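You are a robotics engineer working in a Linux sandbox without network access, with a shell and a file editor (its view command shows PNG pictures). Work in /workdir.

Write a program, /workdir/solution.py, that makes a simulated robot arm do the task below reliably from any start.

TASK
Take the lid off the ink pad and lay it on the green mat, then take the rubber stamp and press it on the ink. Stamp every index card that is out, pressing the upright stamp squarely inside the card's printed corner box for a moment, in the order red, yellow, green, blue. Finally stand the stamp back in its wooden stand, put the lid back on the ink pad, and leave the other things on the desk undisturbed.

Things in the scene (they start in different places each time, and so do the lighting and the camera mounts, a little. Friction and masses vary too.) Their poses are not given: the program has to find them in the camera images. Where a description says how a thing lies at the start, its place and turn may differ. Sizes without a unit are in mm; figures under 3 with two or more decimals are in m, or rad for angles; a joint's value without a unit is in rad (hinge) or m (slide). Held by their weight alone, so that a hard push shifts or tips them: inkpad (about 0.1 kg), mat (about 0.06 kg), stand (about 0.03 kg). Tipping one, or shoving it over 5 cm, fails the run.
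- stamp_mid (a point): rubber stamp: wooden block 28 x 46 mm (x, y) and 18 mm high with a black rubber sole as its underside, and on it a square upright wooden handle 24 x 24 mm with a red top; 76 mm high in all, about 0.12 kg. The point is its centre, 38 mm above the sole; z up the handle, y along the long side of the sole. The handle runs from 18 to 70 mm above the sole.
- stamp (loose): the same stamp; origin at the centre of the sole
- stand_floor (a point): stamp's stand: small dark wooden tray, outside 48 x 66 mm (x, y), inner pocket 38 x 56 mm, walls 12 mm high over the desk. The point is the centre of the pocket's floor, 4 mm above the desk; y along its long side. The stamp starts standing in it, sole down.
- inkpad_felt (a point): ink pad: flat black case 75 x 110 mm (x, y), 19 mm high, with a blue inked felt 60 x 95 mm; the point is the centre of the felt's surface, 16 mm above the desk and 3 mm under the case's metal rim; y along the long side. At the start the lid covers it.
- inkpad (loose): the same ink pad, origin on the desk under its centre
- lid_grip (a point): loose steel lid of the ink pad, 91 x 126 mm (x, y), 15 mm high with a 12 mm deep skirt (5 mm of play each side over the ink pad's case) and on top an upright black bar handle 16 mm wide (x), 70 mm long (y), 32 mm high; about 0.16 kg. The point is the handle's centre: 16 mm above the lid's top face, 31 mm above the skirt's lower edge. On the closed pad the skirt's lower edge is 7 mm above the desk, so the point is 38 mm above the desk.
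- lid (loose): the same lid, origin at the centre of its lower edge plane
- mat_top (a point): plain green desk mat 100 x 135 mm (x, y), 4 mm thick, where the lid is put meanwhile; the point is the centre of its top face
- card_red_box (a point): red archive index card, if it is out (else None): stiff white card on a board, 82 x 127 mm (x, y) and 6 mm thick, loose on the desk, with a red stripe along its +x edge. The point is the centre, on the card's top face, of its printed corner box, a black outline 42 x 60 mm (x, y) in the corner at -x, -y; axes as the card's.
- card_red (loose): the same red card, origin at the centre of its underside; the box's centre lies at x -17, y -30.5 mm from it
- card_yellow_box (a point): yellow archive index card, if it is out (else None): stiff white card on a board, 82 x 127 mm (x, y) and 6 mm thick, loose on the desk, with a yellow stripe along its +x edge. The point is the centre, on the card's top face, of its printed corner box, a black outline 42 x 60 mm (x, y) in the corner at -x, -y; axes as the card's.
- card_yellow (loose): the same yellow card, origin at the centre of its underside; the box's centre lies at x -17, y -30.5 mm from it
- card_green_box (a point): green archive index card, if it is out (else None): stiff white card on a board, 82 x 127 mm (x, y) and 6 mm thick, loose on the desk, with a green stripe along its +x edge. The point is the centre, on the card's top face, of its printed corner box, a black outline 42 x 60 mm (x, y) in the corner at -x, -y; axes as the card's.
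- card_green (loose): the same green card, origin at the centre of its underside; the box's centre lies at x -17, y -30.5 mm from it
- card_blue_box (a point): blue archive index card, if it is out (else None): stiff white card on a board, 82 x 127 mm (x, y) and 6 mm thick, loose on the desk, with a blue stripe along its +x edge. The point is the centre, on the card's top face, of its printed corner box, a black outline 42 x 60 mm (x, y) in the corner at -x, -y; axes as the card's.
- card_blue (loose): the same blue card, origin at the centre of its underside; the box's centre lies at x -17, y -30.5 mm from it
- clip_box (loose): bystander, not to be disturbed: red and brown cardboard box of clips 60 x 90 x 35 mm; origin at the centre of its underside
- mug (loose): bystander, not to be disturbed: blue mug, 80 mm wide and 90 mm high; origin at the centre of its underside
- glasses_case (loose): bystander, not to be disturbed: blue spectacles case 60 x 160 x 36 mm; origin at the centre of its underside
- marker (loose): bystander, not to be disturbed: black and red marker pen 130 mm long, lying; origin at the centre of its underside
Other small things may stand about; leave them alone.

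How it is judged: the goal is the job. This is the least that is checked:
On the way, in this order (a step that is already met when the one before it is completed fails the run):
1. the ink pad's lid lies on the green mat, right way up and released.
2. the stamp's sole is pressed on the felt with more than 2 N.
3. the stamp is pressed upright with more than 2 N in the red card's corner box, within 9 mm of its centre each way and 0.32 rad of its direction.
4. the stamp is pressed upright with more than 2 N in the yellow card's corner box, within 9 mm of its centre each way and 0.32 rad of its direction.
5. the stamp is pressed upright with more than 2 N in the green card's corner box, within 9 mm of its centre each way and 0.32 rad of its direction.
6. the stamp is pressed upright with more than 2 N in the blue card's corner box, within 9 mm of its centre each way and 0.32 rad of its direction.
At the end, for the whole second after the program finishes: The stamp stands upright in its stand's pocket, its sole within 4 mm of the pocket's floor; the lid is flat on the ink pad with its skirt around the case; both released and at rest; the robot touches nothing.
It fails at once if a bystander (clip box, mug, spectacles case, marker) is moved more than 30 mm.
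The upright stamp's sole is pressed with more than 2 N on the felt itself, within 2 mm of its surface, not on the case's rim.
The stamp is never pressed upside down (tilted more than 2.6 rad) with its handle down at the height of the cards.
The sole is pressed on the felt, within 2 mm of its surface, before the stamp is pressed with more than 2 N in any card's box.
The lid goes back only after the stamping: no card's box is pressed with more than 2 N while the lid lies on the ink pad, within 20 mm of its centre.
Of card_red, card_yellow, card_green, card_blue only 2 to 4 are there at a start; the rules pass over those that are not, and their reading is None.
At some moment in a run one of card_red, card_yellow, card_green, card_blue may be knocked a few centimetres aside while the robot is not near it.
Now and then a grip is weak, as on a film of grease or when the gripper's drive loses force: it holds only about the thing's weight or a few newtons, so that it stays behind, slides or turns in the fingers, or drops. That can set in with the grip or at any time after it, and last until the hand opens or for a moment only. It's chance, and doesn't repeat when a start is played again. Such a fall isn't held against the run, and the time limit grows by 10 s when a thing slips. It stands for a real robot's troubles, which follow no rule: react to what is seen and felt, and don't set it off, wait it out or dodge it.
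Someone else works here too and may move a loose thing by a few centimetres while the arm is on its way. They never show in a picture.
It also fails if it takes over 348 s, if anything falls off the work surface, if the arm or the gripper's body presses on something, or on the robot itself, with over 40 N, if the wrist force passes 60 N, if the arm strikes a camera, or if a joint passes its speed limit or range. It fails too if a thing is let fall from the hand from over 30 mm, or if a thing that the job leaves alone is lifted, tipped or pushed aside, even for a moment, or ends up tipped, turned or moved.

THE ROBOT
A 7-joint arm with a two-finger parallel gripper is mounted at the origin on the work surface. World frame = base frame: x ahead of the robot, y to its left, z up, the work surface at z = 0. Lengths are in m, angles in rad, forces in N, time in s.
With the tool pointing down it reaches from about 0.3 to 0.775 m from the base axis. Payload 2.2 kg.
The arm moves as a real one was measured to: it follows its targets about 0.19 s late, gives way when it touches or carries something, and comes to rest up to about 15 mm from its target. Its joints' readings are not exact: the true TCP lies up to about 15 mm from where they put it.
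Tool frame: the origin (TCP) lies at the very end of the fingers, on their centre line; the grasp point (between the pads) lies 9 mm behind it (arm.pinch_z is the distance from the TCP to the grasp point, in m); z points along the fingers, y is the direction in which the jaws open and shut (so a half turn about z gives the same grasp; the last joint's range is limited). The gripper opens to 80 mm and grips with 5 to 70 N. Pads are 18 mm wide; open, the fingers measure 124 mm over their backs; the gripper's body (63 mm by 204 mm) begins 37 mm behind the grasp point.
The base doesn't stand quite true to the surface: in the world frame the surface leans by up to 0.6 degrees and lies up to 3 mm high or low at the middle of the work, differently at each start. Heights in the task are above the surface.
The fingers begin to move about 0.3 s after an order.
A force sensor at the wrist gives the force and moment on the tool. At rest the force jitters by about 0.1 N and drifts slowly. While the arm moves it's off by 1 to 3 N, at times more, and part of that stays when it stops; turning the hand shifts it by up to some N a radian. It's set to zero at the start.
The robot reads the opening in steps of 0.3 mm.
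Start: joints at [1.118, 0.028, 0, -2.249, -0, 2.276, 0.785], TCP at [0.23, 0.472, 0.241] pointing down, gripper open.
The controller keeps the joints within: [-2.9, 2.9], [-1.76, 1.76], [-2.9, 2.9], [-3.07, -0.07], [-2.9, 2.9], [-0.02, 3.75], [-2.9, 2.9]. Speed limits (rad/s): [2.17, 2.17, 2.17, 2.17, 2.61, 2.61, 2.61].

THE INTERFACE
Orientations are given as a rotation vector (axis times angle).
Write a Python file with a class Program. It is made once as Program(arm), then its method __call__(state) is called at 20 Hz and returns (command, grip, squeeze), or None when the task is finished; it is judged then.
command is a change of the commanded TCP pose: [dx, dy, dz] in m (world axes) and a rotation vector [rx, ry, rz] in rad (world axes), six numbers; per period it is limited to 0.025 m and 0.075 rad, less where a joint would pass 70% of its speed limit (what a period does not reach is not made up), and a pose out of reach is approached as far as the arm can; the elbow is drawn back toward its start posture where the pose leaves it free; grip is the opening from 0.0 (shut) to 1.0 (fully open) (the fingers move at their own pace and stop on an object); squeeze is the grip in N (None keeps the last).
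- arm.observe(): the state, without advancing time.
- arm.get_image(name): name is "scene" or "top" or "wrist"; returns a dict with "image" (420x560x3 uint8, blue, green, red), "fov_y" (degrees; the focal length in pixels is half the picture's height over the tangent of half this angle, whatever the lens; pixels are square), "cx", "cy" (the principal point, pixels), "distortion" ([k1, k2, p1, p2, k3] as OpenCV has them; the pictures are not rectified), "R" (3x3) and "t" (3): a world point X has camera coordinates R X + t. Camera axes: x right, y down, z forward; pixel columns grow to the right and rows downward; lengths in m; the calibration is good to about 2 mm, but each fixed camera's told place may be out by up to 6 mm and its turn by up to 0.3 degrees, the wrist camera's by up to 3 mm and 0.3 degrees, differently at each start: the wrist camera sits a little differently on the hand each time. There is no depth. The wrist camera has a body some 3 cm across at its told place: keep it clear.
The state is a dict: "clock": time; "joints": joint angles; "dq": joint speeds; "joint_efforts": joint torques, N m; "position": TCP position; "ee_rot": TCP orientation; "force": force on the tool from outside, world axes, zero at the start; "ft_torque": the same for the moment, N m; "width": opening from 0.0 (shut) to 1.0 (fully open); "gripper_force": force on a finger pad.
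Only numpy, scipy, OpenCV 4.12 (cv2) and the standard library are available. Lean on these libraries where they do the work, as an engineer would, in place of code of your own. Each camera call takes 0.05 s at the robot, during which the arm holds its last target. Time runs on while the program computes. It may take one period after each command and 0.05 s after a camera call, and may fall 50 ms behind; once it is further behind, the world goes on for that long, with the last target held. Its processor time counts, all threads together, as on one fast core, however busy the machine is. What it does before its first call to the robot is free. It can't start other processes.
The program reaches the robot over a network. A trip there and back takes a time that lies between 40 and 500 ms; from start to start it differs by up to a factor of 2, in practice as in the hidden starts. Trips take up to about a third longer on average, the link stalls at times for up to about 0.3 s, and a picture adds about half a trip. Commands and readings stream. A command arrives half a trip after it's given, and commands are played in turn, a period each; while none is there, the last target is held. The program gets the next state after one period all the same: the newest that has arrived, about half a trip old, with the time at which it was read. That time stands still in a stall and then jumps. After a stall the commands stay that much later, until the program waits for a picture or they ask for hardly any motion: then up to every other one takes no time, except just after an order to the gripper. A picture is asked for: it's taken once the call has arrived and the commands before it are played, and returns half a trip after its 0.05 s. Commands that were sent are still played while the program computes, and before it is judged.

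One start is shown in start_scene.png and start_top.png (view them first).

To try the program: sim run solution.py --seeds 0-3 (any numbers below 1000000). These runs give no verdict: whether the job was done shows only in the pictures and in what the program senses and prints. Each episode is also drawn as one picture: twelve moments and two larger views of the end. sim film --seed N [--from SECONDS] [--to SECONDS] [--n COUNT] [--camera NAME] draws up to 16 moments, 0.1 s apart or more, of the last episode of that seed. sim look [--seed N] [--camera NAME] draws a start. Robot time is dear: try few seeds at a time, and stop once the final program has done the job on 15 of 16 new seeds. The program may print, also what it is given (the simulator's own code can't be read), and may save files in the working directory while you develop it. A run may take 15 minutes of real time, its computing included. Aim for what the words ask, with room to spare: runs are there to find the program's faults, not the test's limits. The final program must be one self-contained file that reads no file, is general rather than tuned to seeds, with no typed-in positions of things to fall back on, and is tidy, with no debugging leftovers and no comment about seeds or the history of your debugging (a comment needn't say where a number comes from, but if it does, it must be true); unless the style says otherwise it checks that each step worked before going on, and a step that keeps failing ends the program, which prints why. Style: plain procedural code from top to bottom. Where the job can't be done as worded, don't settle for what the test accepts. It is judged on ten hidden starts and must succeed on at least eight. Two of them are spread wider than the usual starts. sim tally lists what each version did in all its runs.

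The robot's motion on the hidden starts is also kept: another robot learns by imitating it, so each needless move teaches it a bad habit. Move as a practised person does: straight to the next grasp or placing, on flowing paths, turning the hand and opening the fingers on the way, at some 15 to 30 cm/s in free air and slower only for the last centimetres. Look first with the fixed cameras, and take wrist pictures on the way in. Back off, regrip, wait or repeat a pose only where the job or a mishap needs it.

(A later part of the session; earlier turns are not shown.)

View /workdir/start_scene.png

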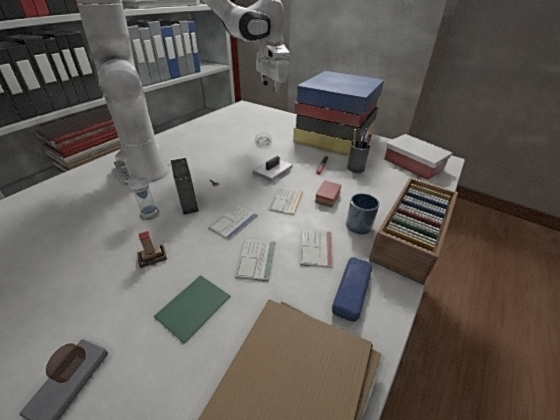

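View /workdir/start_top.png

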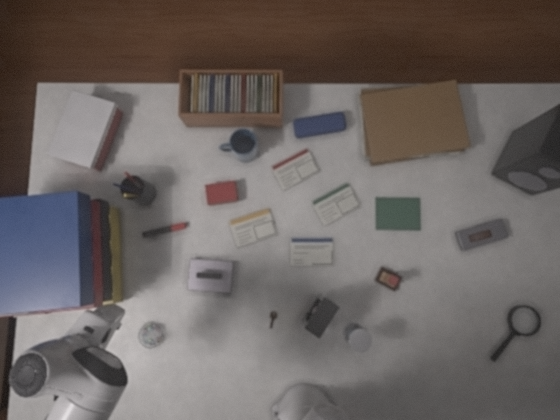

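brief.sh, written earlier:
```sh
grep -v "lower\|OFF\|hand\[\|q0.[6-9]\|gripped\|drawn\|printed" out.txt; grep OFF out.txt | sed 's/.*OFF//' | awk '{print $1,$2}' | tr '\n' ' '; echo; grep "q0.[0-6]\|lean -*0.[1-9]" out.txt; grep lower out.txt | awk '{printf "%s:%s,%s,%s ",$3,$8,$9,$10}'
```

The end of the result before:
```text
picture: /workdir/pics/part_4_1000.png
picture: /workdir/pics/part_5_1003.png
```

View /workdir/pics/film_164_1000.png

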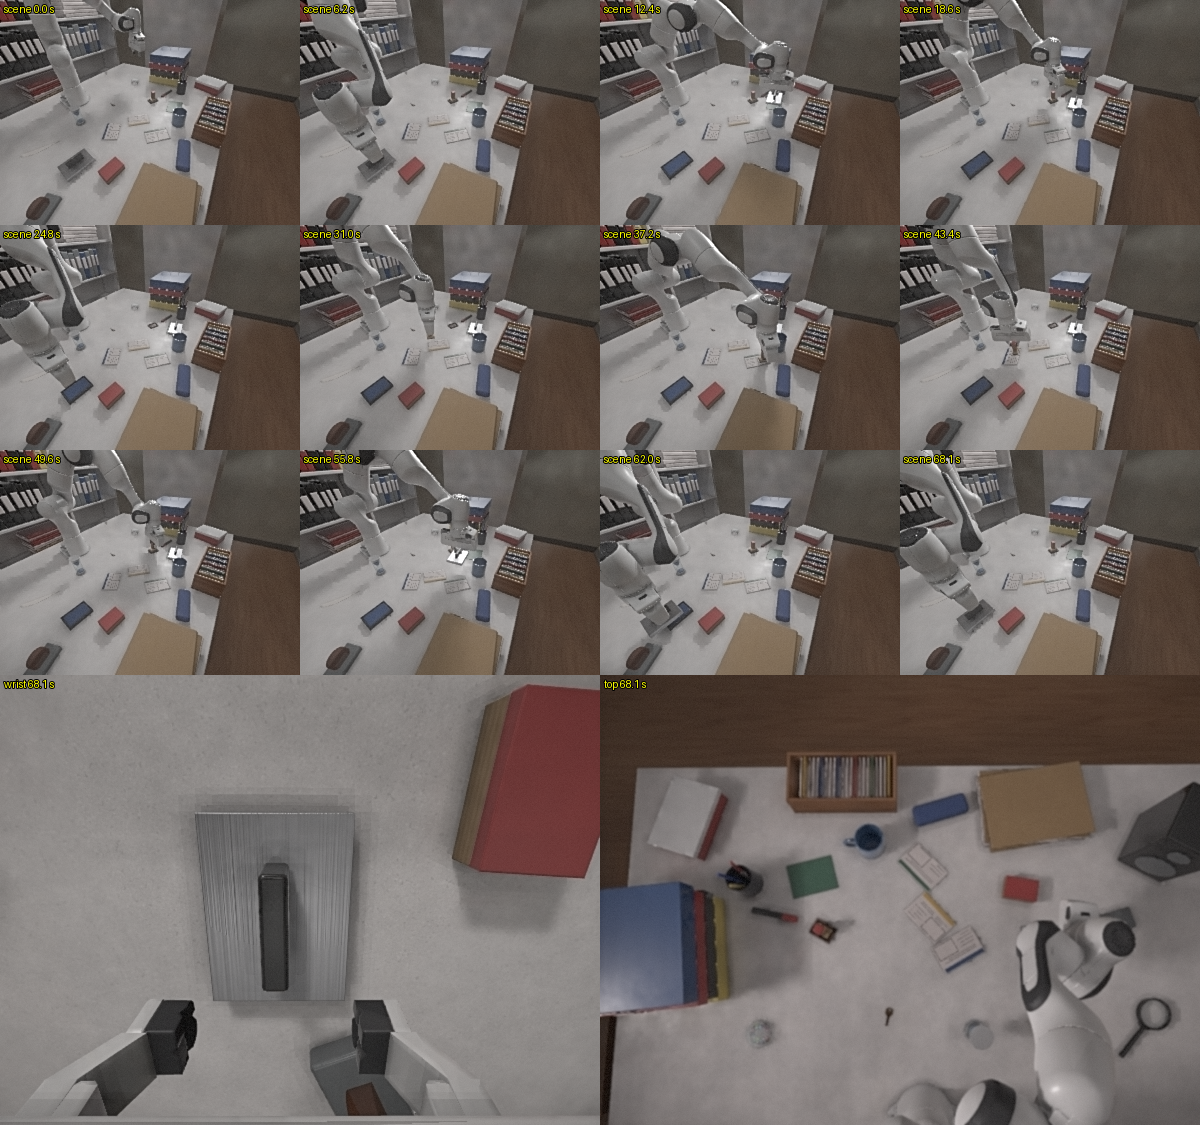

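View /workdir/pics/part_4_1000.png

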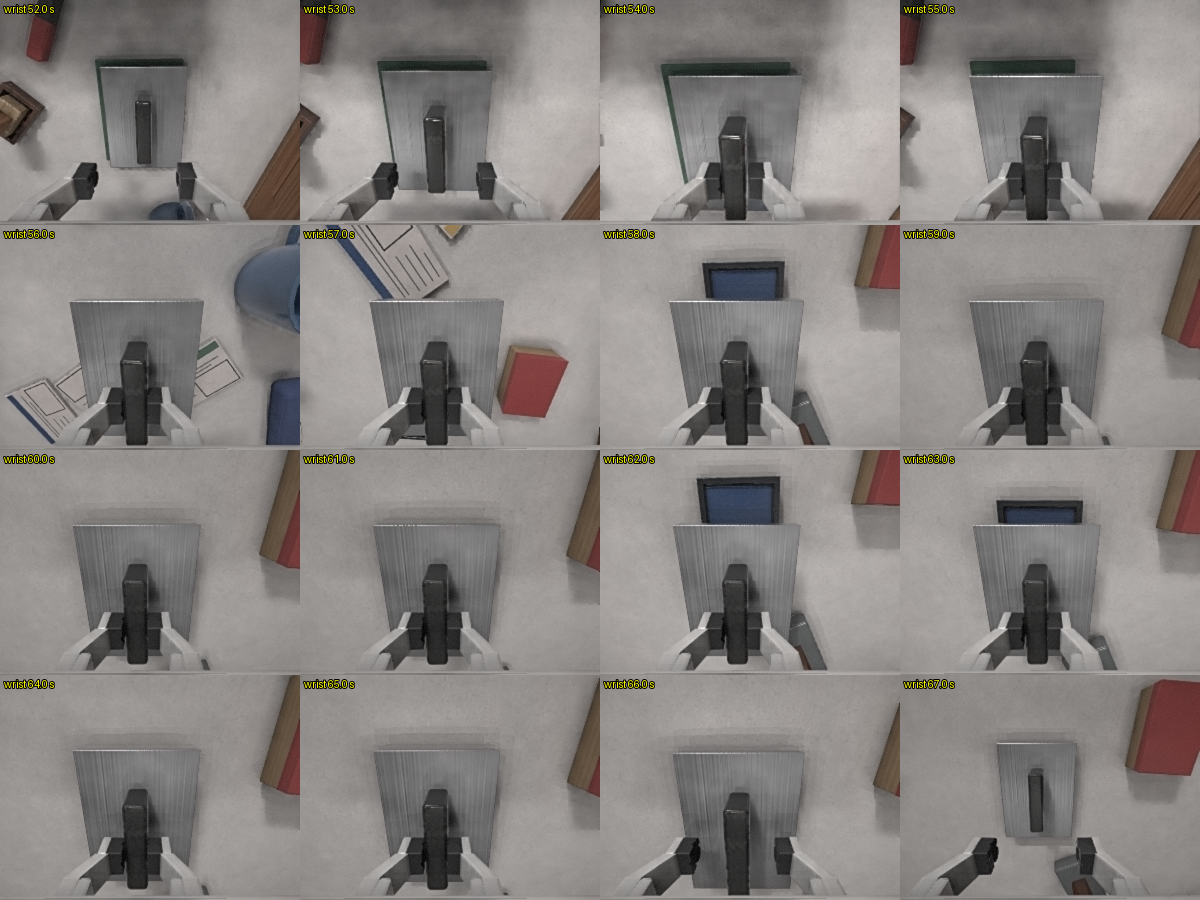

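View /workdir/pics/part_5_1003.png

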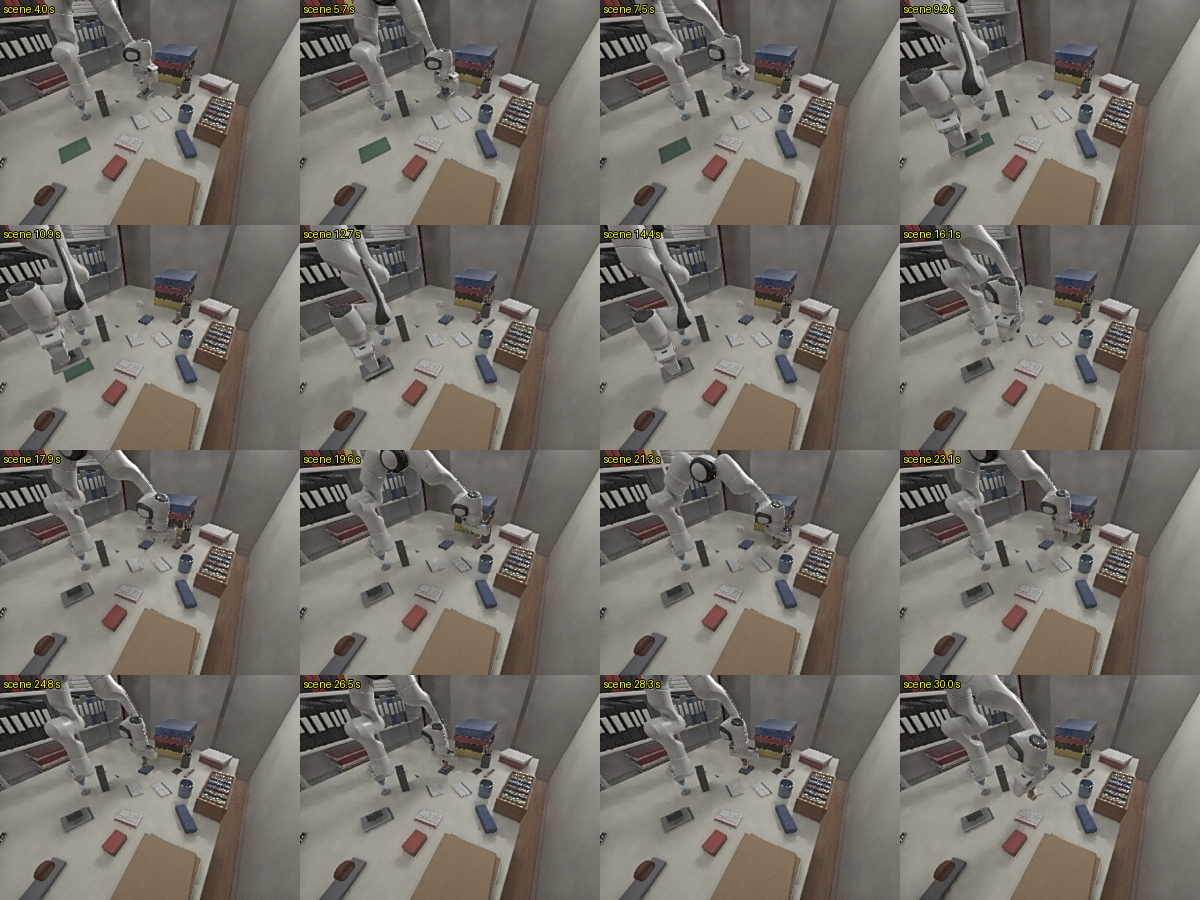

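```bash
cd /workdir && sim film --seed 1000 --from 58.2 --to 61.2 --n 16 --camera wrist; sim film --seed 1000 --from 58.2 --to 61.2 --n 6
```

View /workdir/pics/part_6_1000.png

View /workdir/pics/part_7_1000.png

```text
picture: /workdir/pics/part_6_1000.png
picture: /workdir/pics/part_7_1000.png
```

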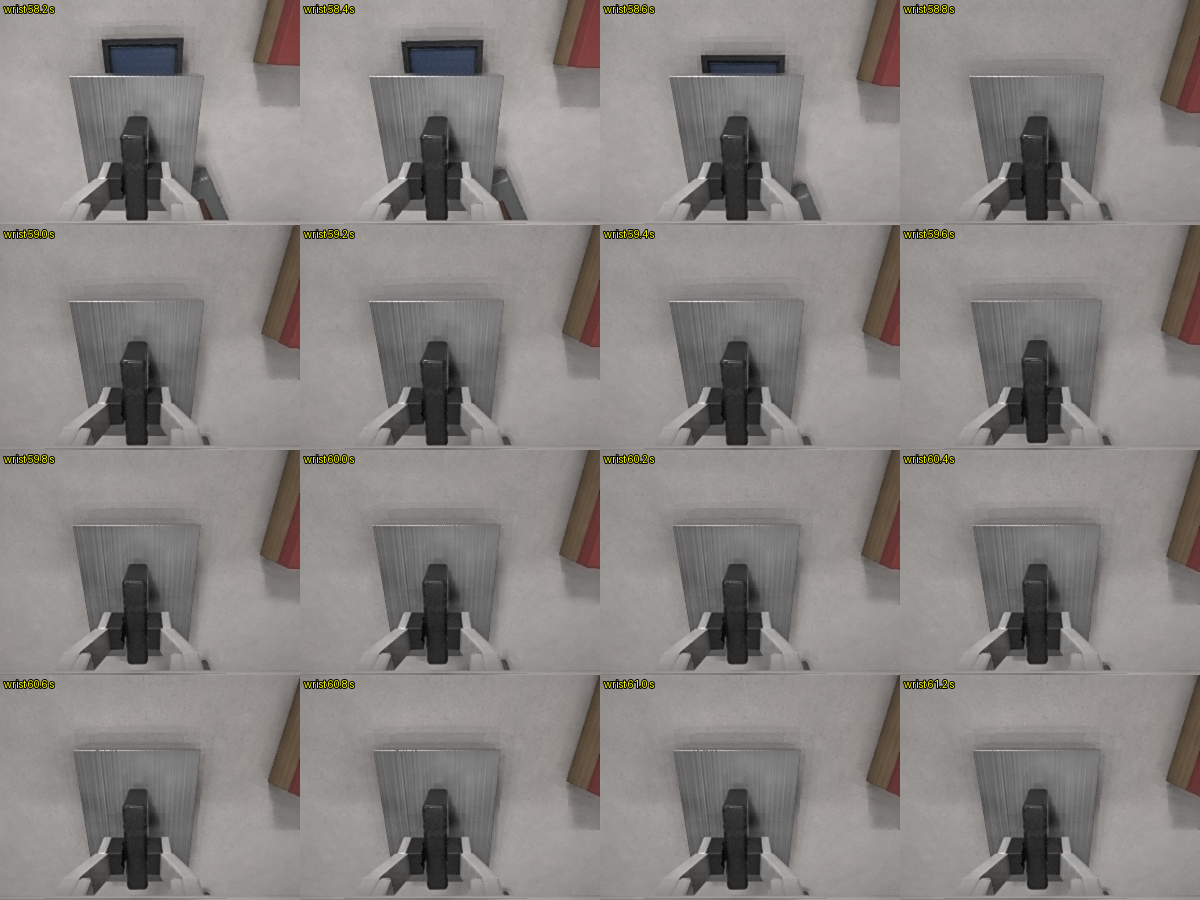

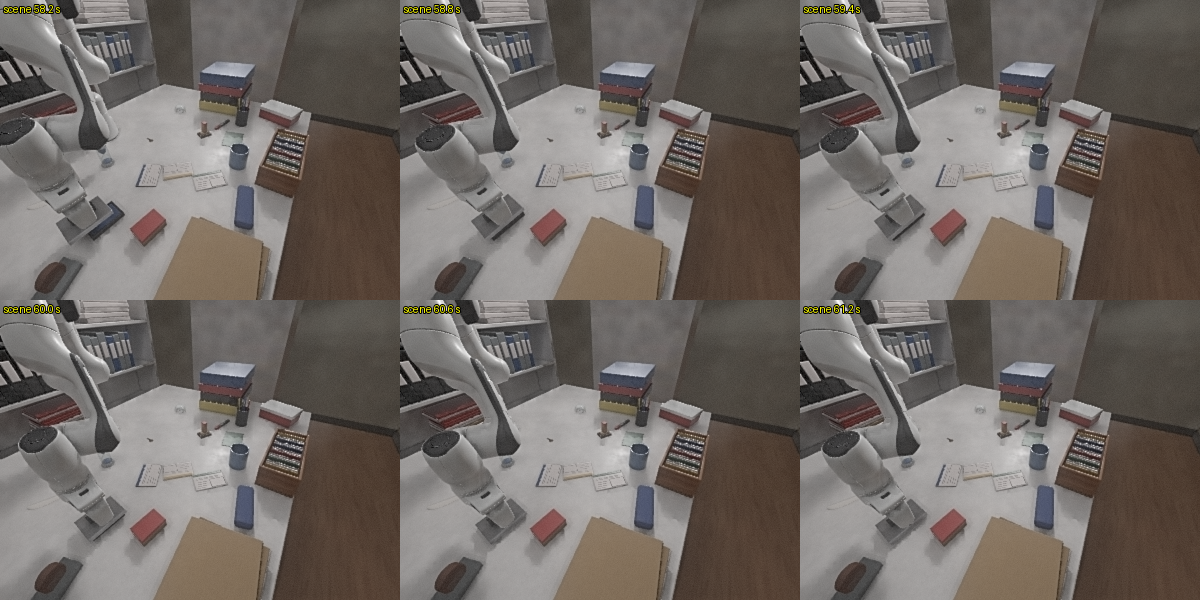

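```bash
cd /workdir && cat dev/c_motion.py
```

```bash
cd /workdir && cat dev/d_task.py
```

```bash
cd /workdir && sim tally; ls pics | tail -20; cat dev/log_wrap.py; cat dev/brief.sh
```

```text


# -------------------------------------------------------------------- motion

PERIOD = 0.05
TRAVEL_SPEED = 0.29
TURN_SPEED = 1.25
SQUEEZE = 45.0
OPEN_GAP = 56.0                                # mm
HANDLE_WIDTH = {"lid": 16.0, "stamp": 24.0}    # mm
DOWN = pose(turn=(np.pi, 0.0, 0.0))

# The arm's links (modified Denavit-Hartenberg a, d, alpha), joint ranges, and the angle by which
# each joint's target is led to make up for part of its friction.
LINKS = [(0, 0.333, 0), (0, 0, -90), (0, 0.316, 90), (0.0825, 0, 90), (-0.0825, 0.384, -90), (0, 0, 90), (0.088, 0, 90)]
LINK_POSES = [pose(x=a, turn=(np.radians(alpha), 0, 0)) @ pose(z=d) for a, d, alpha in LINKS]
FLANGE_TO_TOOL = level_pose(z=0.2192, yaw=-np.pi / 4)
JOINT_LOW = np.array([-2.9, -1.76, -2.9, -3.07, -2.9, -0.02, -2.9])
JOINT_HIGH = np.array([2.9, 1.76, 2.9, -0.07, 2.9, 3.25, 2.9])    # the sixth: as far as the wrist stays nimble
JOINT_STEP = 0.55 * PERIOD * np.array([2.17] * 4 + [2.61] * 3)
JOINT_LEAD = np.array([0.001, 0.0065, 0.001, 0.0065, 0.005, 0.009, 0.006])

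robot = SimpleNamespace()    # the arm: its readings, what it was told and what it holds
desk = SimpleNamespace()     # the things: where each was last seen, and the clutter's heights


class Setback(Exception):
    """A step did not work and may be tried again."""


class GiveUp(Exception):
    """The job cannot be finished."""


def tool_pose():
    return pose(*robot.state["position"], robot.state["ee_rot"])


def gap():
    """The opening between the fingers in mm."""
    return robot.state["width"] * 80


def kinematics(joints):
    """The tool's pose and Jacobian."""
    T, frames = np.eye(4), []
    for link, angle in zip(LINK_POSES, joints):
        T = T @ link @ level_pose(yaw=angle)
        frames.append(T)
    T, frames = T @ FLANGE_TO_TOOL, np.array(frames)
    axes = frames[:, :3, 2]
    return T, np.vstack([np.cross(axes, T[:3, 3] - frames[:, :3, 3]).T, axes.T])


def joint_step(jacobian, step):
    return jacobian.T @ np.linalg.solve(jacobian @ jacobian.T + 1e-3 * np.eye(6), step)


def start_afresh():
    """Take the pose at which the arm rests as its target."""
    robot.commanded, robot.sent, robot.expected = tool_pose(), [tool_pose()] * 40, [tool_pose()] * 40
    robot.heading, robot.lead = np.zeros(7), np.zeros(7)


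def record(target):
    """Keep a period's target, and the pose at which an arm without friction would be by then."""
    robot.sent.append(target)
    robot.expected.append(moved(robot.expected[-1], 0.28 * step_between(robot.expected[-1], target)))


def tick(target):
    """Spend one period on going to the tool pose `target`, each joint's target leading a little."""
    _, jacobian = kinematics(robot.state["joints"])
    motion = joint_step(jacobian, step_between(robot.sent[-1], target))
    robot.heading = np.clip(robot.heading + motion / 0.004, -1, 1)
    robot.lead += 0.35 * (robot.heading * JOINT_LEAD - robot.lead)
    step = step_between(robot.commanded, moved(target, jacobian @ robot.lead))
    step /= max(1, norm(step[:3]) / 0.024, norm(step[3:]) / 0.074)
    robot.commanded = moved(robot.commanded, step)
    record(target)
    yield step, robot.gap_order / 80, SQUEEZE
    if robot.held and gap() < HANDLE_WIDTH[robot.held] / 2:
        name, robot.held = robot.held, None
        desk.things[name] = level_pose(*tool_pose()[:2, 3], desk.offset[2])
        desk.astray = name
        yield from brake()
        raise Setback(f"the {name} slipped out of the fingers")


def hold(seconds):
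    for _ in range(round(seconds / PERIOD)):
        yield from tick(robot.sent[-1])


def brake():
    step = step_between(robot.sent[-2], robot.sent[-1])
    for share in (0.8, 0.6, 0.4, 0.2):
        yield from tick(moved(robot.sent[-1], step * share))


def ramp(periods):
    """Shares of a move done after each period: speeding up, steady, slowing down."""
    middle = np.arange(periods) + 0.5
    speed = np.sin(np.minimum(middle / 9, 1) * np.pi / 2) * np.sin(np.minimum((periods - middle) / 11, 1) * np.pi / 2)
    return np.cumsum(speed) / speed.sum()


def periods_for(seconds):
    """How many periods a ramp needs for a move that takes `seconds` at full speed."""
    return int(max(seconds + 0.36, 1.2 * np.sqrt(seconds)) / PERIOD) + 1


def measure_lag():
    """While moving fast, note by how many periods the readings trail the expected pose."""
    recent = np.array([T[:3, 3] for T in robot.expected[-30:]])[::-1]
    lag = norm(recent - robot.state["position"], axis=1).argmin()
    if 0 < lag < 29 and norm(recent[lag] - recent[lag + 1]) > 0.15 * PERIOD:
        robot.lags.append(lag)


def lag_periods():
    return int(np.median(robot.lags[-30:]))


def underside(size, z, at=(0, 0)):
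    """Points spread over a horizontal rectangle given in mm."""
    xs, ys = (np.linspace(-s / 2, s / 2, int(s / 15) + 2) + c for s, c in zip(size, at))
    return np.array([(x, y, z) for x in xs for y in ys]) * MM


BODY_POINTS = np.vstack([underside((63, 204), -46), underside((30, 30), -76, at=(81, 10)),
                         underside((30, 30), -108, at=(81, 10)), underside((63, 204), -110), underside((90, 90), -130),
                         underside((120, 120), -210), underside((270, 270), -290)])
FINGER_POINTS = underside((18, OPEN_GAP + 30), 0)
LOAD_POINTS = {"lid": underside((91, 126), 0), "stamp": np.vstack([underside((28, 46), 0), underside((24, 24), 76)])}


def obstacle_heights(margin, ignore=()):
    """The height of whatever is within `margin` of each of the desk's cells."""
    heights = np.roll(desk.clutter, np.round(desk.offset[:2] / CELL).astype(int), (0, 1))
    for name, T in desk.things.items():
        if name not in ignore and name != robot.held:
            for part in MODELS[name]:
                corners = apply(T, part.centre + CORNERS * part.half)
                outline_cells = cv2.convexHull(cells_of(corners)[:, ::-1].astype(np.int32))
                patch = cv2.fillConvexPoly(np.zeros_like(heights), outline_cells, corners[:, 2].max() - desk.offset[2])
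                heights = np.maximum(heights, patch)
    width = 2 * round(margin / CELL) + 1
    return cv2.dilate(heights, cv2.getStructuringElement(cv2.MORPH_ELLIPSE, (width, width))) + desk.offset[2]


def clearance(heights, T, points):
    """By how much the given points of a tool at T clear the obstacles."""
    world = apply(T, points)
    rows, columns = cells_of(world).T
    return np.min(world[:, 2] - heights[rows, columns])


def path_to(start, goal, turn, shares):
    """Tool poses from `start` to `goal`, turning by `turn` about the vertical and bowing clear of the base."""
    rest = step_between(start, spun(goal, -turn))
    middle = start[:2, 3] + rest[:2] / 2
    bow = middle / norm(middle) * np.clip(0.43 - norm(middle), 0, 0.25 * norm(rest[:2]))
    return [pose(*(4 * s * (1 - s) * bow)) @ spun(moved(start, s * rest), s * turn) for s in shares]


def turn_to(goal):
    """The turn about the vertical that leads to `goal`, and by how much it strains the joints' ranges."""
    start = tool_pose()
    shortest = wrap(jaw_heading(goal) - jaw_heading(start))
    options = []
    for turn in (shortest, shortest - 2 * np.pi * np.sign(shortest)):
        joints, strain = robot.state["joints"].copy(), 0.0
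        steps = 4 + int(2 * abs(turn) + 15 * norm((goal - start)[:3, 3]))
        for T in path_to(start, goal, turn, np.r_[np.linspace(0, 1, steps)[1:], 1, 1]):
            now, jacobian = kinematics(joints)
            joints += joint_step(jacobian, step_between(now, T))
            strain = max(strain, np.max(np.maximum(joints - JOINT_HIGH, JOINT_LOW - joints)) + 0.3)
        options.append((strain + 10 * norm(step_between(kinematics(joints)[0], goal)[:3]), turn))
        if strain == 0:
            break
    strain, turn = min(options, key=lambda option: 50 * option[0] + abs(option[1]))
    return turn - wrap(jaw_heading(robot.sent[-1]) - jaw_heading(start)), strain


def climb(start, top, needed, leaving, longest):
    """Heights that rise from `start` to `top` and stay above `needed` once the hand is `leaving`.

    The move across has to wait for as many periods as the result is longer than `needed`.
    """
    quickest = periods_for((top - start) / 0.22)
    plans = [(length, 0) for length in range(longest, quickest, -3)] + [(quickest, w) for w in range(quickest + 1)]
    for length, wait in plans:
        heights = np.r_[start + (top - start) * ramp(length), np.full(len(needed) + wait, top)]
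        if np.all((heights[wait:wait + len(needed)] >= needed - 1e-6) | ~leaving):
            break
    return heights[:max(len(needed) + wait, length)]


def travel(goal):
    """One flowing move to the tool pose `goal`, no higher over the things on the way than needed."""
    start = robot.sent[-1]
    turn, _ = turn_to(goal)
    swing = np.arctan2(goal[1, 3], goal[0, 3]) - np.arctan2(start[1, 3], start[0, 3])
    rest = step_between(start, spun(goal, -turn))
    distance, turning = norm(rest[:2]), max(abs(turn), abs(turn - swing)) + 2 * norm(rest[3:])
    shares = ramp(periods_for(max(distance / TRAVEL_SPEED, turning / TURN_SPEED)))
    path = path_to(start, goal, turn, shares)

    load = apply(robot.in_hand, LOAD_POINTS[robot.held]) if robot.held else FINGER_POINTS
    points, heights = np.vstack([BODY_POINTS, load]), obstacle_heights(18 * MM)
    needed = np.array([T[2, 3] - clearance(heights, T, points) + 18 * MM for T in path])
    first, last = start[2, 3], max(goal[2, 3], min(needed[-1], goal[2, 3] + 20 * MM))
    top = max(needed.max(), first, last)
    swept = shares * (distance + 0.1 * turning)
    longest = len(path) if top == max(first, last) else len(path) // 2
    rise = climb(first, top, needed, swept > 2 * MM, longest)
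    fall = climb(last, top, needed[::-1], (swept < swept[-1] - 2 * MM)[::-1], longest)[::-1]
    before, after = len(rise) - len(path), len(fall) - len(path)
    path = [start] * before + path + [path[-1]] * after
    rise, fall = np.r_[rise, np.full(after, top)], np.r_[np.full(before, top), fall]
    for T, z in zip(path, rise + fall - top):
        step = step_between(robot.sent[-1], raised(T, z - T[2, 3]))
        periods = int(np.max(np.abs(joint_step(kinematics(robot.state["joints"])[1], step)) / JOINT_STEP)) + 1
        for _ in range(periods):
            yield from tick(moved(robot.sent[-1], step / periods))
            measure_lag()


def lower(goal, point, gate, tolerance, push=0.0):
    """Bring the tool down onto `goal`, making up for what the joints' friction holds back.

    The frame `point` (given in the tool's frame) goes below the height `gate` over its goal only
    once it is within `tolerance` of its line.  With `push`, it goes on until that force is felt.
    Returns the force felt.
    """
    goal, to_tool, lag = goal @ point, inv(point), lag_periods()
    away = step_between(goal, robot.sent[-1] @ point)
    height, away[2] = away[2], 0.0
    shares = ramp(periods_for(max(norm(away[:2]) / 0.15, norm(away[3:]) / 0.8)))
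    trim, forces = np.zeros(6), []
    speed, felt, clock, lined_up, waited = 0.0, 0.0, None, False, 0
    for count in itertools.count():
        now = tool_pose() @ point
        error = step_between(goal, now)
        if error[2] > gate or len(forces) < 3:
            forces.append(robot.state["force"][2])
        before, felt = felt, robot.state["force"][2] - np.median(forces[-15:])
        if min(before, felt) > (push if push and error[2] < gate else 6.0) or height <= (-35 * MM if push else 0.0):
            return felt

        # The sag behind the expected pose is trusted along those axes where little is moving.
        expected = robot.expected[-1 - lag] @ point
        sag = step_between(expected, now)
        sag[3:5] -= np.clip(sag[3:5], -0.02, 0.02)
        unrest = step_between(robot.expected[-5 - lag] @ point, expected) / ([3 * MM] * 3 + [0.03] * 3)
        if robot.state["clock"] != clock and height > 0 and felt < 2.0:
            trim += 0.13 / (1 + unrest ** 2) * (-sag - trim) * (1, 1, 0, 1, 1, 1)
        clock = robot.state["clock"]

        waited += height < gate + 3 * MM
        allowed = tolerance * (1 + waited / 50)
        lined_up |= count >= len(shares) + lag and norm(error[:2]) < allowed and abs(error[5]) < 15 * allowed
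        if waited > 100 and not lined_up:
            raise Setback("the arm does not come into line")

        if not lined_up:
            wanted = min(0.1, 2.5 * (height - gate))
        elif height > -push * MM:
            wanted = max(2.5 * (height - gate), 0.026 if push else 0.05)
        else:
            wanted = 0.007
        speed = min(max(wanted, 0.0), 0.1, speed + 0.02)
        height -= speed * PERIOD
        step = away * (1 - shares[min(count, len(shares) - 1)]) + trim
        yield from tick(moved(raised(goal, height), step) @ to_tool)


def close_on(name):
    robot.gap_order = 0.0
    widths = []
    while len(widths) < 50:
        yield from tick(robot.sent[-1])
        widths.append(gap())
        stopped = len(widths) > 3 and widths[-1] < OPEN_GAP - 8 and widths[-2] - widths[-1] < 0.5
        if stopped and robot.state["gripper_force"] > 1.0 or gap() < HANDLE_WIDTH[name] / 2:
            break
    if abs(gap() - HANDLE_WIDTH[name]) > 4:
        yield from let_go()
        raise Setback(f"the fingers missed the {name}'s handle")


def let_go():
    robot.held, robot.gap_order, before = None, OPEN_GAP, gap()
    for _ in range(50):
        yield from tick(robot.sent[-1])
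        if gap() > min(before + 3, OPEN_GAP - 3):
            return
    raise GiveUp("the fingers do not open")
```

```text


# --------------------------------------------------------------- wrist looks

FLAT = np.array([0.01, 0.01, 0.006, 0.002, 0.002, 0.1])    # slack of a thing that lies level
TUMBLED = np.array([0.01, 0.01, 0.008, 0.1, 0.1, 0.1])


def wrist_view():
    """A wrist picture, with the tool's pose at that moment and what hides the desk in it."""
    asked = robot.state["clock"]
    view = make_view(robot.arm.get_image("wrist"))
    robot.state = robot.arm.observe()
    for _ in range(round((robot.state["clock"] - asked) / PERIOD) + 2):
        record(robot.sent[-1])
    view.tool = view.pose @ inv(robot.camera_mount)
    view.blockers = [(view.tool, hand_parts(gap()))]
    if robot.held:
        if not end_on(robot.grasp):
            check_grip(view)
        view.blockers.append((view.tool @ robot.in_hand, MODELS[robot.held]))
    return view


def end_on(grasp):
    """Whether the hand leans so that its camera sees only the top of what it holds."""
    return grasp[2, 0] > 0.5


def squared(in_hand):
    """A load's pose in the hand as the jaws allow it: it can only slide and swing between them."""
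    nominal = inv(robot.grasp)
    step = step_between(nominal, in_hand) * (1, 0, 1, 0, 1, 0)
    step[1] = np.median(robot.jaw_centres) if robot.jaw_centres else 0.0
    return moved(nominal, step)


def check_grip(view):
    """Measure how the load sits between the fingers."""
    parts, pinch = MODELS[robot.held], view.tool @ pose(z=-robot.arm.pinch_z)
    start = view.tool @ squared(robot.in_hand)
    covered = cover_mask(view, [(view.tool, hand_parts(gap())[:1])])
    twist = 0.015 if robot.held == "lid" else 0.005
    if not robot.jaw_centres:
        start = search([view], parts, [start], np.arange(-4, 5)[:, None] * MM * view.tool[:3, 1], covered)[0][1]

    def best_of(starts, slide, swing, spans):
        slack = np.array([slide, 0.0005 if robot.jaw_centres else 0.002, slide, 0.004, swing, twist])
        return max((refine(view, parts, T, pinch, slack, spans) for T in starts), key=lambda fit: fit[1])

    nudged = [pose(*(view.tool[:3, 0] * x * MM)) @ start for x in (0, -2, 2)]
    T, quality = best_of(nudged, 0.0015, 0.008, (5, 3))
    if quality < 0.8:
        starts = [pinch @ pose(turn=(0, swing, 0)) @ inv(pinch) @ start for swing in np.arange(-0.6, 0.61, 0.06)]
        found = search([view], parts, starts, disc(24 * MM, 1.5 * MM)[:, [0, 2, 1]] @ view.tool[:3, :3].T, covered)
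        slides = [view.tool @ inv(robot.grasp) @ pose(z=z * MM) for z in (-10, 0, 5, 10, 15)]
        slipped, better = best_of([T for _, T in found[:4]] + slides, 0.003, 0.04, (7, 5, 3))
        if better > quality + 0.08:
            T, quality = slipped, better
    if quality > 0.45:
        robot.in_hand = inv(view.tool) @ T
        if robot.held == "lid":
            robot.jaw_centres.append(step_between(inv(robot.grasp), robot.in_hand)[1])


def best_fit(view, parts, starts, reach, slack, keep=2):
    """Search the desk around the start poses, then in height, then refine; returns pose and quality."""
    covered, eye = cover_mask(view, view.blockers), view.pose[:3, 3]
    found = search([view], parts, starts, disc(reach, max(3 * MM, reach / 22)), covered)
    fits = [refine(view, parts, T, pose(*T[:3, 3]), slack) for T in (starts[len(starts) // 2], found[0][1])]
    for _, T in found[:keep]:
        sight = (eye - T[:3, 3]) / (eye - T[:3, 3])[2]
        levels = [pose(*(sight * z * MM)) @ T for z in (-12, -6, 0, 6, 12)]
        for _, T in search([view], parts, levels, disc(8 * MM, 2 * MM), covered)[:2]:
            fits.append(refine(view, parts, T, pose(*T[:3, 3]), slack))
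    return max(fits, key=lambda fit: fit[1] - 0.008 * abs(fit[0][2, 3] - found[0][1][2, 3]) / MM)


def spot(view, name, reach, turn):
    """Look for the thing within `reach` and `turn` of where it was last seen.

    Returns its pose, or None if too little shows (of a card, its printed box must), and whether it
    runs out of the picture ahead.
    """
    guesses = [desk.things[name]]
    if name in TINT and turn > 1:
        guesses.append(guesses[0] @ level_pose(x=70 * MM, yaw=np.pi))
    starts = [spun(T, yaw) for T in guesses for yaw in np.arange(-turn, turn + 0.01, 0.09)]
    T, quality = best_fit(view, MODELS[name], starts, reach, FLAT)
    sides, ends = np.sum(np.abs(outline(view, MODELS[name], T, 4 * MM, view.blockers).normals) > 0.6, axis=0)
    if quality < 0.52 or name in TINT and refine(view, MODELS[name][1:], T, T, FLAT / 100, (3,))[1] < 0.75:
        return None, False
    return (T if min(sides, ends) >= 4 else None), ends < 4


def note(name, T):
    """Remember a thing's pose, and learn by how much the fixed cameras and the arm disagree."""
    desk.things[name] = T
    if name in desk.unvisited:
        desk.offsets.append(np.clip(T[:3, 3] - desk.unvisited.pop(name)[:3, 3], -15 * MM, 15 * MM))
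        desk.offset = np.median(desk.offsets, axis=0)
        desk.things.update({other: pose(*desk.offset) @ P for other, P in desk.unvisited.items()})


def outward(T):
    """The rotation from the arm's radial and tangential directions at T to the world's axes."""
    return level_pose(yaw=np.arctan2(T[1, 3], T[0, 3]))[:3, :3]


def look_from(tool):
    """Travel to the pose `tool` and take a wrist picture."""
    yield from travel(tool)
    yield from hold(0.2)
    view = wrist_view()
    missed = step_between(view.tool, robot.sent[-1])
    if norm(missed[:3]) > 35 * MM or norm(missed[3:]) > 0.12:    # the controller has cut the move short
        start_afresh()
    return view


def go_and_look(name, tool, height, back=0.0):
    """Travel to `height` over the pose `tool` in the thing's frame and find the thing from there.

    The hand does not point quite as the joints' readings say, so a thing seems to drift sideways as
    the hand comes down; the drift seen at earlier presses is allowed for.
    """
    back -= 0.09 * max(-tool[2, 0], 0)    # a hand that leans its camera down sees less far ahead
    for higher, reach, turn in ((0, 0.085, 0.45), (0.05, 0.11, 0.63), (0.12, 0.16, 1.62)):
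        for _ in range(2):
            expected = desk.things[name]
            view = yield from look_from(raised(expected @ tool @ pose(x=-back), height + higher))
            T, ahead = spot(view, name, reach, turn)
            if T is None:
                break
            robot.drop = view.tool[2, 3] - (T @ tool)[2, 3]
            note(name, pose(*(outward(T) @ np.mean(robot.drifts, axis=0) * robot.drop)) @ T)
            if norm(((T - expected) @ tool)[:2, 3]) < 55 * MM:
                return desk.things[name]
        back += -0.03 if ahead else 0.025
    raise Setback(f"the wrist camera does not show the {name}")


# The ways a fallen thing comes to rest: model, pose about its middle, turn after which it looks the same.
LYING_STAMP = [MODELS["stamp"][0], box((24, 24), (18, 70), PALE_WOOD, rounding=2.5),
               MODELS["stamp"][2], box((28, 46), (0, 4), DARK)]
RESTS = {"lid": [(MODELS["lid"], np.eye(4), np.pi)],
         "stamp": [(MODELS["stamp"], np.eye(4), np.pi),
                   (LYING_STAMP, pose(-38 * MM, 0, 14 * MM, (0, 1.6, 0)), 2 * np.pi),
                   (LYING_STAMP, pose(-38 * MM, 0, 23 * MM, (0, 1.78, 0)) @ level_pose(yaw=np.pi / 2), 2 * np.pi)]}


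def spot_fallen(view, name, place):
    """The pose of a thing that rests in any way near `place`, or None."""
    b, _, r = cv2.split(view.log - np.median(view.log[::8, ::8], axis=(0, 1)).astype(np.float32))
    wood = ((r - b > 0.2) & (r - b < 0.9)).astype(np.float32)
    searches = [(place, 0.13)]
    if name == "stamp":
        patches = sample(np.pad(wood[1:-1, 1:-1], 1), project(view, DESK + (0, 0, 25 * MM)))
        patches = cv2.morphologyEx(patches, cv2.MORPH_OPEN, np.ones((5, 5), np.uint8)) > 0.5
        places = sorted((T[:2, 3] for T in blobs(patches, (30, 125), (15, 70))), key=lambda p: norm(p - place))
        searches = [(p, 0.04) for p in places[:3]] + searches
    for (x, y), reach in searches:
        fits = []
        for parts, rest, circle in RESTS[name]:
            starts = [level_pose(x, y, desk.offset[2] + 4 * MM, yaw) @ rest for yaw in np.arange(0, circle, 0.14)]
            T, quality = best_fit(view, parts, starts, reach, TUMBLED, keep=4)
            handle = project(view, apply(T, parts[1].centre + CORNERS * parts[1].half * 0.6))
            in_picture = np.all((handle > 5) & (handle < view.size - 6))
            fits.append((quality * (in_picture and (name == "lid" or sample(wood, handle[None]).mean() > 0.6)), T))
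        quality, T = max(fits, key=lambda fit: fit[0])
        if quality > 0.55:
            return T
    return None


def find_dropped(name):
    """Look from above for a thing that has fallen, until it shows whole, whichever way it lies."""
    robot.gap_order, height = 80.0, 0.15
    for _ in range(4):
        place = desk.things[name][:2, 3]
        hover = level_pose(*place, desk.offset[2] + height, jaw_heading(robot.sent[-1]) + np.pi / 2) @ DOWN
        view = yield from look_from(hover)
        T = spot_fallen(view, name, place)
        if T is not None:
            desk.things[name], height = T, 0.15
            middle = project(view, apply(T, MODELS[name][1].centre))
            if np.all((middle > 70) & (middle < view.size - 70)):
                return
        elif height > 0.15:
            break
        else:
            height = 0.27
    raise Setback(f"the fallen {name} is not to be seen")


# --------------------------------------------------------------------- steps

GRASP_HEIGHT = {"lid": 37 * MM, "stamp": 55 * MM}    # of the pads' centre over the thing's origin


def grasp_pose(name, quarter_turns, lean):
    """The tool's pose in the thing's frame."""
    height = GRASP_HEIGHT[name] - 4 * MM * (abs(lean) > 0.6)
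    return (level_pose(z=height, yaw=quarter_turns * np.pi / 2) @ DOWN
            @ pose(turn=(0, lean, 0)) @ pose(z=robot.arm.pinch_z))


def choose(options, ignore):
    """The index of the best (tool pose, cost) option, counting the turn, the joints' ranges and the room."""
    room = [obstacle_heights(margin, ignore) for margin in (0, 6 * MM, 12 * MM)]
    costs = np.array([cost + 120 * sum(np.clip(4 * MM - clearance(heights, tool, BODY_POINTS), 0, 15 * MM)
                                       for heights in room) for tool, cost in options])
    best, lowest = 0, np.inf
    for index in np.argsort(costs):
        if costs[index] < lowest:
            turn, strain = turn_to(options[index][0])
            if costs[index] + abs(turn) + 30 * strain < lowest:
                best, lowest = index, costs[index] + abs(turn) + 30 * strain
    return best


def release():
    desk.things[robot.held] = levelled(tool_pose() @ robot.in_hand)
    yield from let_go()


def take(name):
    """Go to the thing and grip it, as upright as the way it lies and the room around it allow."""
    fallen, desk.astray = desk.astray == name, name    # until it is in the fingers
    if fallen:
        yield from find_dropped(name)
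    robot.gap_order, T = OPEN_GAP, desk.things[name]
    lying = tilt_of(T) > 0.6
    grasps = [grasp_pose(name, turns, lean) for turns in ((1, 3) if name == "lid" else range(4))
              for lean in ((-0.9, -0.75, 0.75, 0.9) if lying else (0.0, -0.3, 0.3))]
    grasps = [g for g in grasps if (T @ g)[2, 2] < -0.55] or grasps
    costs = [7 * max(tilt_of(g), tilt_of(T @ g)) + 15 * abs((T @ g)[2, 1]) + 5 * end_on(g) for g in grasps]
    grasp = grasps[choose([(T @ g, cost) for g, cost in zip(grasps, costs)], [name])]
    if fallen:
        view = yield from look_from(raised(T @ grasp, 60 * MM))
        closer, quality = best_fit(view, LYING_STAMP if lying else MODELS[name], [T], 15 * MM, TUMBLED)
        if quality < 0.5:
            raise Setback(f"the fallen {name} does not lie as it seemed to")
        if not end_on(grasp):
            T = closer
    else:
        T = yield from go_and_look(name, grasp, 62 * MM)
        if name == "stamp" and "stand" in desk.unvisited:
            note("stand", raised(T, -REST_HEIGHT["stamp"]))

    felt = yield from lower(T @ grasp, np.eye(4), 26 * MM, 4 * MM)
    if felt > 6.0 and (tool_pose() - T @ grasp)[2, 3] > 10 * MM:
        raise Setback(f"the fingers struck something on the way to the {name}")
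    yield from close_on(name)
    robot.grasp = grasp
    robot.held, robot.in_hand, desk.astray = name, squared(inv(tool_pose()) @ T), None


def stand_up():
    """Stand a stamp that was gripped lying down on a free patch of desk nearby."""
    taken = obstacle_heights(45 * MM) > desk.offset[2] + 3 * MM
    away = norm(DESK[..., :2] - tool_pose()[:2, 3], axis=-1) + 3 * np.maximum(np.abs(RADIUS - 0.54) - 0.08, 0) + taken
    spots = []
    for _ in range(4):
        spots.append(DESK.reshape(-1, 3)[away.argmin()])
        away += norm(DESK - spots[-1], axis=-1) < 0.08
    seats = [level_pose(x, y, desk.offset[2], yaw) for x, y, _ in spots for yaw in np.arange(12) * np.pi / 6]
    seat = seats[choose([(T @ inv(robot.in_hand), 4 * norm((T - tool_pose())[:2, 3])) for T in seats], [])]
    yield from look_from(raised(seat @ inv(robot.in_hand), 35 * MM))
    felt = yield from lower(seat @ inv(robot.in_hand), robot.in_hand, 15 * MM, 6 * MM, 3.0)
    if felt < 3.0:
        raise Setback("the stamp did not reach the desk")
    yield from release()


def pick_up(name):
    if robot.held != name:
        yield from take(name)
    if tilt_of(robot.grasp) > 0.6:
        yield from stand_up()
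        yield from take(name)


def put_down(target, seats, height, back, gate, tolerance, push):
    """Bring the load down until `push` N is felt: on the first of `seats` (in the target's frame) if there is room."""
    ways = [(seat @ level_pose(yaw=yaw), norm(step_between(seats[0], seat) * (100, 100, 0, 0, 0, 8)))
            for seat in seats for yaw in (0, np.pi)]
    seat, _ = ways[choose([(desk.things[target] @ way @ inv(robot.in_hand), cost) for way, cost in ways], [target])]
    back += 10 * MM * (robot.setbacks % 3)    # another try gets another view
    T = yield from go_and_look(target, seat @ inv(robot.in_hand), height, back)
    if abs(wrap(yaw_of(inv(T @ seat) @ tool_pose() @ robot.in_hand))) > np.pi / 2:
        seat = seat @ level_pose(yaw=np.pi)
    felt = yield from lower(T @ seat @ inv(robot.in_hand), robot.in_hand, gate, tolerance, push)
    if felt < push:
        raise Setback(f"the {robot.held} met nothing on the {target}")
    return T @ seat


def height_over(seat):
    return (tool_pose() @ robot.in_hand)[2, 3] - seat[2, 3]


def lid_to_mat():
    yield from pick_up("lid")
    desk.things.setdefault("pad", raised(levelled(desk.things["lid"]), -REST_HEIGHT["lid"]))
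    seats = [level_pose(x * MM, y * MM, 4 * MM, yaw) for yaw in (0, -0.2, 0.2)
             for x, y in ((0, 0), (-10, 0), (10, 0), (0, -10), (0, 10))]
    seat = yield from put_down("mat", seats, 55 * MM, 30 * MM, 10 * MM, 3 * MM, 3.0)
    if height_over(seat) > 10 * MM:
        raise Setback("the lid rests on something above the mat")
    yield from release()


def has_slid():
    """Whether the stamp has moved so far in the fingers that it should be gripped afresh."""
    handle = pose(z=GRASP_HEIGHT["stamp"])
    slid = step_between(inv(robot.grasp) @ handle, robot.in_hand @ handle)
    return norm(slid[:3]) > 10 * MM or norm(slid[3:]) > 0.15


def press(target, seat):
    """Press the stamp on `seat`; a picture taken meanwhile shows whether it stands right."""
    yield from pick_up("stamp")
    yield from put_down(target, [seat], 55 * MM, 10 * MM, 10 * MM, 3 * MM, 4.5)
    view, aimed = wrist_view(), desk.things[target]
    T, quality = best_fit(view, MODELS[target], [aimed], 6 * MM, FLAT)
    if quality < 0.4:
        raise Setback(f"the {target} has moved from under the stamp")
    off = inv(T @ seat) @ view.tool @ robot.in_hand
    if has_slid() and tilt_of(off) < 0.15:
        print(f"{robot.state['clock']:.1f} s: the stamp has slid in the fingers")
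        yield from release()
    if np.abs(off[:2, 3]).max() > 6.5 * MM or abs(wrap(yaw_of(off), np.pi)) > 0.15 or tilt_of(off) > 0.12:
        raise Setback(f"the stamp did not stand squarely on the {target}")
    drift = outward(T).T @ ((T - aimed) @ seat)[:3, 3] * (1, 1, 0) / robot.drop + np.mean(robot.drifts, axis=0)
    robot.drifts.append(np.clip(drift, -0.06, 0.06))


def stamp_to_stand():
    yield from pick_up("stamp")
    seat = yield from put_down("stand", [pose(z=REST_HEIGHT["stamp"])], 48 * MM, 38 * MM, 14 * MM, 1.5 * MM, 3.0)
    wrist_view()
    if height_over(seat) > 4 * MM:
        raise Setback("the stamp rests on the stand's wall")
    yield from release()


def lid_to_pad():
    yield from pick_up("lid")
    seat = yield from put_down("pad", [pose(z=REST_HEIGHT["lid"])], 48 * MM, 35 * MM, 18 * MM, 1.5 * MM, 3.0)
    if height_over(seat) > 6 * MM:
        raise Setback("the lid rests on the ink pad's rim")
    yield from release()
    yield from travel(raised(robot.sent[-1], 80 * MM))
    lid, quality = best_fit(wrist_view(), MODELS["lid"], [seat], 20 * MM, TUMBLED)
    off = inv(seat) @ lid
    if quality < 0.45 or np.abs(off[:2, 3]).max() > 9 * MM or off[2, 3] > 6 * MM or tilt_of(off) > 0.085:
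        desk.astray = "lid"
        raise Setback("the lid does not sit on the ink pad")


def survey():
    """Find the things and the clutter with the fixed cameras; returns the cards' colours in order."""
    yield from hold(PERIOD)
    views = [make_view(robot.arm.get_image(name)) for name in ("top", "scene")]
    colours = plan_view(views[0], 5 * MM)
    cards = find_cards(views, colours)
    if len(cards) < 2:
        raise Setback("the fixed cameras show fewer than two cards")
    desk.things = dict(cards)
    for name, least, (score, T) in (("mat", 0.15, find_mat(views, colours)), ("lid", 0.35, find_lid(views)),
                                    ("stand", 0.4, find_stand(views))):
        if score < least:
            raise Setback(f"the fixed cameras do not show the {name}")
        desk.things[name] = T
    desk.things["stamp"] = raised(desk.things["stand"], REST_HEIGHT["stamp"])
    desk.clutter = clutter_heights(views, [(T, MODELS[name]) for name, T in desk.things.items()])
    desk.unvisited, desk.offsets, desk.offset, desk.astray = dict(desk.things), [], np.zeros(3), None
    return [colour for colour in TINT if colour in cards]


def attempt(step, *arguments):
    for count in range(6):
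        robot.setbacks = count
        try:
            return (yield from step(*arguments))
        except Setback as setback:
            print(f"{robot.state['clock']:.1f} s: {setback}")
    raise GiveUp("the same step has failed six times")


def job():
    """The whole task; like every step above, it yields one command each period."""
    start_afresh()
    robot.lags, robot.drifts, robot.jaw_centres = [6], [np.zeros(3)], []
    robot.held, robot.gap_order = None, 80.0
    robot.camera_mount = inv(tool_pose()) @ make_view(robot.arm.get_image("wrist")).pose
    cards = yield from attempt(survey)

    yield from attempt(lid_to_mat)
    yield from attempt(press, "pad", pose(z=16 * MM))
    for colour in cards:
        yield from attempt(press, colour, pose(*np.array([*BOX_AT, 6]) * MM))
    yield from attempt(stamp_to_stand)
    yield from attempt(lid_to_pad)
    print(f"{robot.state['clock']:.1f} s: done, stamped {', '.join(cards)}")


class Program:
    def __init__(self, arm):
        robot.arm = arm
        self.steps = job()

    def __call__(self, state):
        robot.state = state
        try:
            return next(self.steps, None)
        except GiveUp as reason:
            print(f"{state['clock']:.1f} s: giving up: {reason}")
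            return None
```

```text
versions 1-2: 122 runs
version 3, dev/probe.py: 1 runs, on seeds 5; peak wrist force 13 N, highest fall 0 mm, largest shift of a thing to be left alone 0 mm
version 4, dev/logged.py: 1 runs, on seeds 5; peak wrist force 12 N, highest fall 0 mm, largest shift of a thing to be left alone 0 mm
version 5, dev/logged.py: 4 runs, on seeds 0-3; peak wrist force 12 N, highest fall 0 mm, largest shift of a thing to be left alone 0 mm
version 6, dev/logged.py: 4 runs, on seeds 0-3; peak wrist force 13 N, highest fall 0 mm, largest shift of a thing to be left alone 0 mm
version 7, dev/logged.py: 4 runs, on seeds 4-7; peak wrist force 12 N, highest fall 0 mm, largest shift of a thing to be left alone 0 mm
version 8, dev/drop.py: 2 runs, on seeds 8-9; peak wrist force 9 N, highest fall 39 mm, largest shift of a thing to be left alone 0 mm
version 9, dev/drop.py: 3 runs, on seeds 8,10-11; peak wrist force 12 N, highest fall 37 mm, largest shift of a thing to be left alone 0 mm
version 10, dev/drop.py: 3 runs, on seeds 10-12; peak wrist force 8 N, highest fall 33 mm, largest shift of a thing to be left alone 0 mm
version 11, dev/drop.py: 2 runs, on seeds 13-14; peak wrist force 8 N, highest fall 129 mm, largest shift of a thing to be left alone 0 mm
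version 12, dev/logged.py: 6 runs, on seeds 100-105; peak wrist force 10 N, highest fall 0 mm, largest shift of a thing to be left alone 0 mm
version 13, dev/logged.py: 8 runs, on seeds 101,103,106-111; peak wrist force 12 N, highest fall 0 mm, largest shift of a thing to be left alone 0 mm
version 14, solution.py as it stands: 4 runs, on seeds 1000-1003; peak wrist force 11 N, highest fall 0 mm, largest shift of a thing to be left alone 2 mm
m_top0.png
m_top12.png
p0.png
p12.png
part_0_8.png
part_1_9.png
part_2_10.png
part_3_10.png
part_4_1000.png
part_5_1003.png
part_6_1000.png
part_7_1000.png
plot.png
r22.png
r4.png
show.png
show2.png
v0.png
v6.png
w.png


# ---- development logging
import pickle, time, os
LOG=SimpleNamespace(ticks=[],pics=[],ev=[])
def _p(*a): print('%5.1f'%robot.state['clock'],*a)
def _mm(v): return ' '.join(['%.1f'%(x*1000) for x in v[:3]]+['%.0f'%(x*1000) for x in v[3:]])
_best_fit=best_fit
def best_fit(view,parts,starts,reach,slack,keep=2):
    T,q=_best_fit(view,parts,starts,reach,slack,keep)
    n=([k for k in MODELS if MODELS[k] is parts]+['stamp'])[0]
    LOG.pics[-1]['fits'].append((n,T,q,list(view.blockers),starts,reach,slack))
    s='%s q%.2f d[%s]'%(n,q,_mm(step_between(desk.things[n],T)))
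    if robot.held:
        s+=' hand[%s]'%_mm(step_between(inv(robot.grasp),robot.in_hand))
        if reach<.01: o=inv(T)@view.tool@robot.in_hand; s+=' OFF[%s] %.3f'%(_mm(o[:3,3]-((-.017,-.0305,.006) if n in TINT else (0,0,.016))),wrap(yaw_of(o),np.pi))
    if len(starts)<20 or slack is FLAT or q>.5: _p(s)
    return T,q
_cg=check_grip
def check_grip(view):
    pre=(robot.in_hand.copy(),robot.grasp.copy(),list(robot.jaw_centres),gap()); _cg(view)
    LOG.pics[-1]['fits'].append((robot.held,view.tool@robot.in_hand,0,list(view.blockers),pre))
_lower=lower
def lower(goal,point,gate,tol,push=0.0):
    t=robot.state['clock']; LOG.ev.append((len(LOG.ticks),goal,point))
    f=yield from _lower(goal,point,gate,tol,push)
    if push: _p('     lower %.1fs lag %d felt %.1f'%(robot.state['clock']-t,lag_periods(),f),_mm(step_between(goal@point,tool_pose()@point)))
    return f
_take=take
def take(name):
    yield from _take(name); _p('     gripped',name,round(gap(),1),_mm(step_between(LOG.ev[-1][1],tool_pose())),'lean %.2f'%robot.grasp[2,0],'across' if abs(robot.grasp[1,1])>.5 else '')
class _Arm:
    def __init__(s,a): s.a=a; s.pinch_z=a.pinch_z; s.observe=a.observe
    def get_image(s,n):
        c=s.a.get_image(n); LOG.pics.append(dict(name=n,shot=c,fits=[],t=robot.state['clock'],held=robot.held)); return c
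_P=Program
class Program(_P):
    def __init__(s,arm): _P.__init__(s,_Arm(arm))
    def __call__(s,st):
        try: r=_P.__call__(s,st)
        except Exception:
            import traceback; print(traceback.format_exc()); r=None
        LOG.ticks.append(dict(st,sent=robot.sent[-1],order=robot.gap_order,held=robot.held))
        if r is None:
            key='%04d'%(abs(LOG.pics[1]['shot']['t'][0]*1e6)%10000); print('log',key,'drift',_mm(np.mean(robot.drifts,0)))
            pickle.dump((LOG,robot.camera_mount,getattr(desk,'clutter',None)),open('/workdir/data/run_%s.pkl'%key,'wb'))
        return r
grep -v "lower\|OFF\|hand\[\|q0.[6-9]\|gripped\|drawn\|printed" out.txt; grep OFF out.txt | sed 's/.*OFF//' | awk '{print $1,$2}' | tr '\n' ' '; echo; grep "q0.[0-6]\|lean -*0.[1-9]" out.txt; grep lower out.txt | awk '{printf "%s:%s,%s,%s ",$3,$8,$9,$10}'
```

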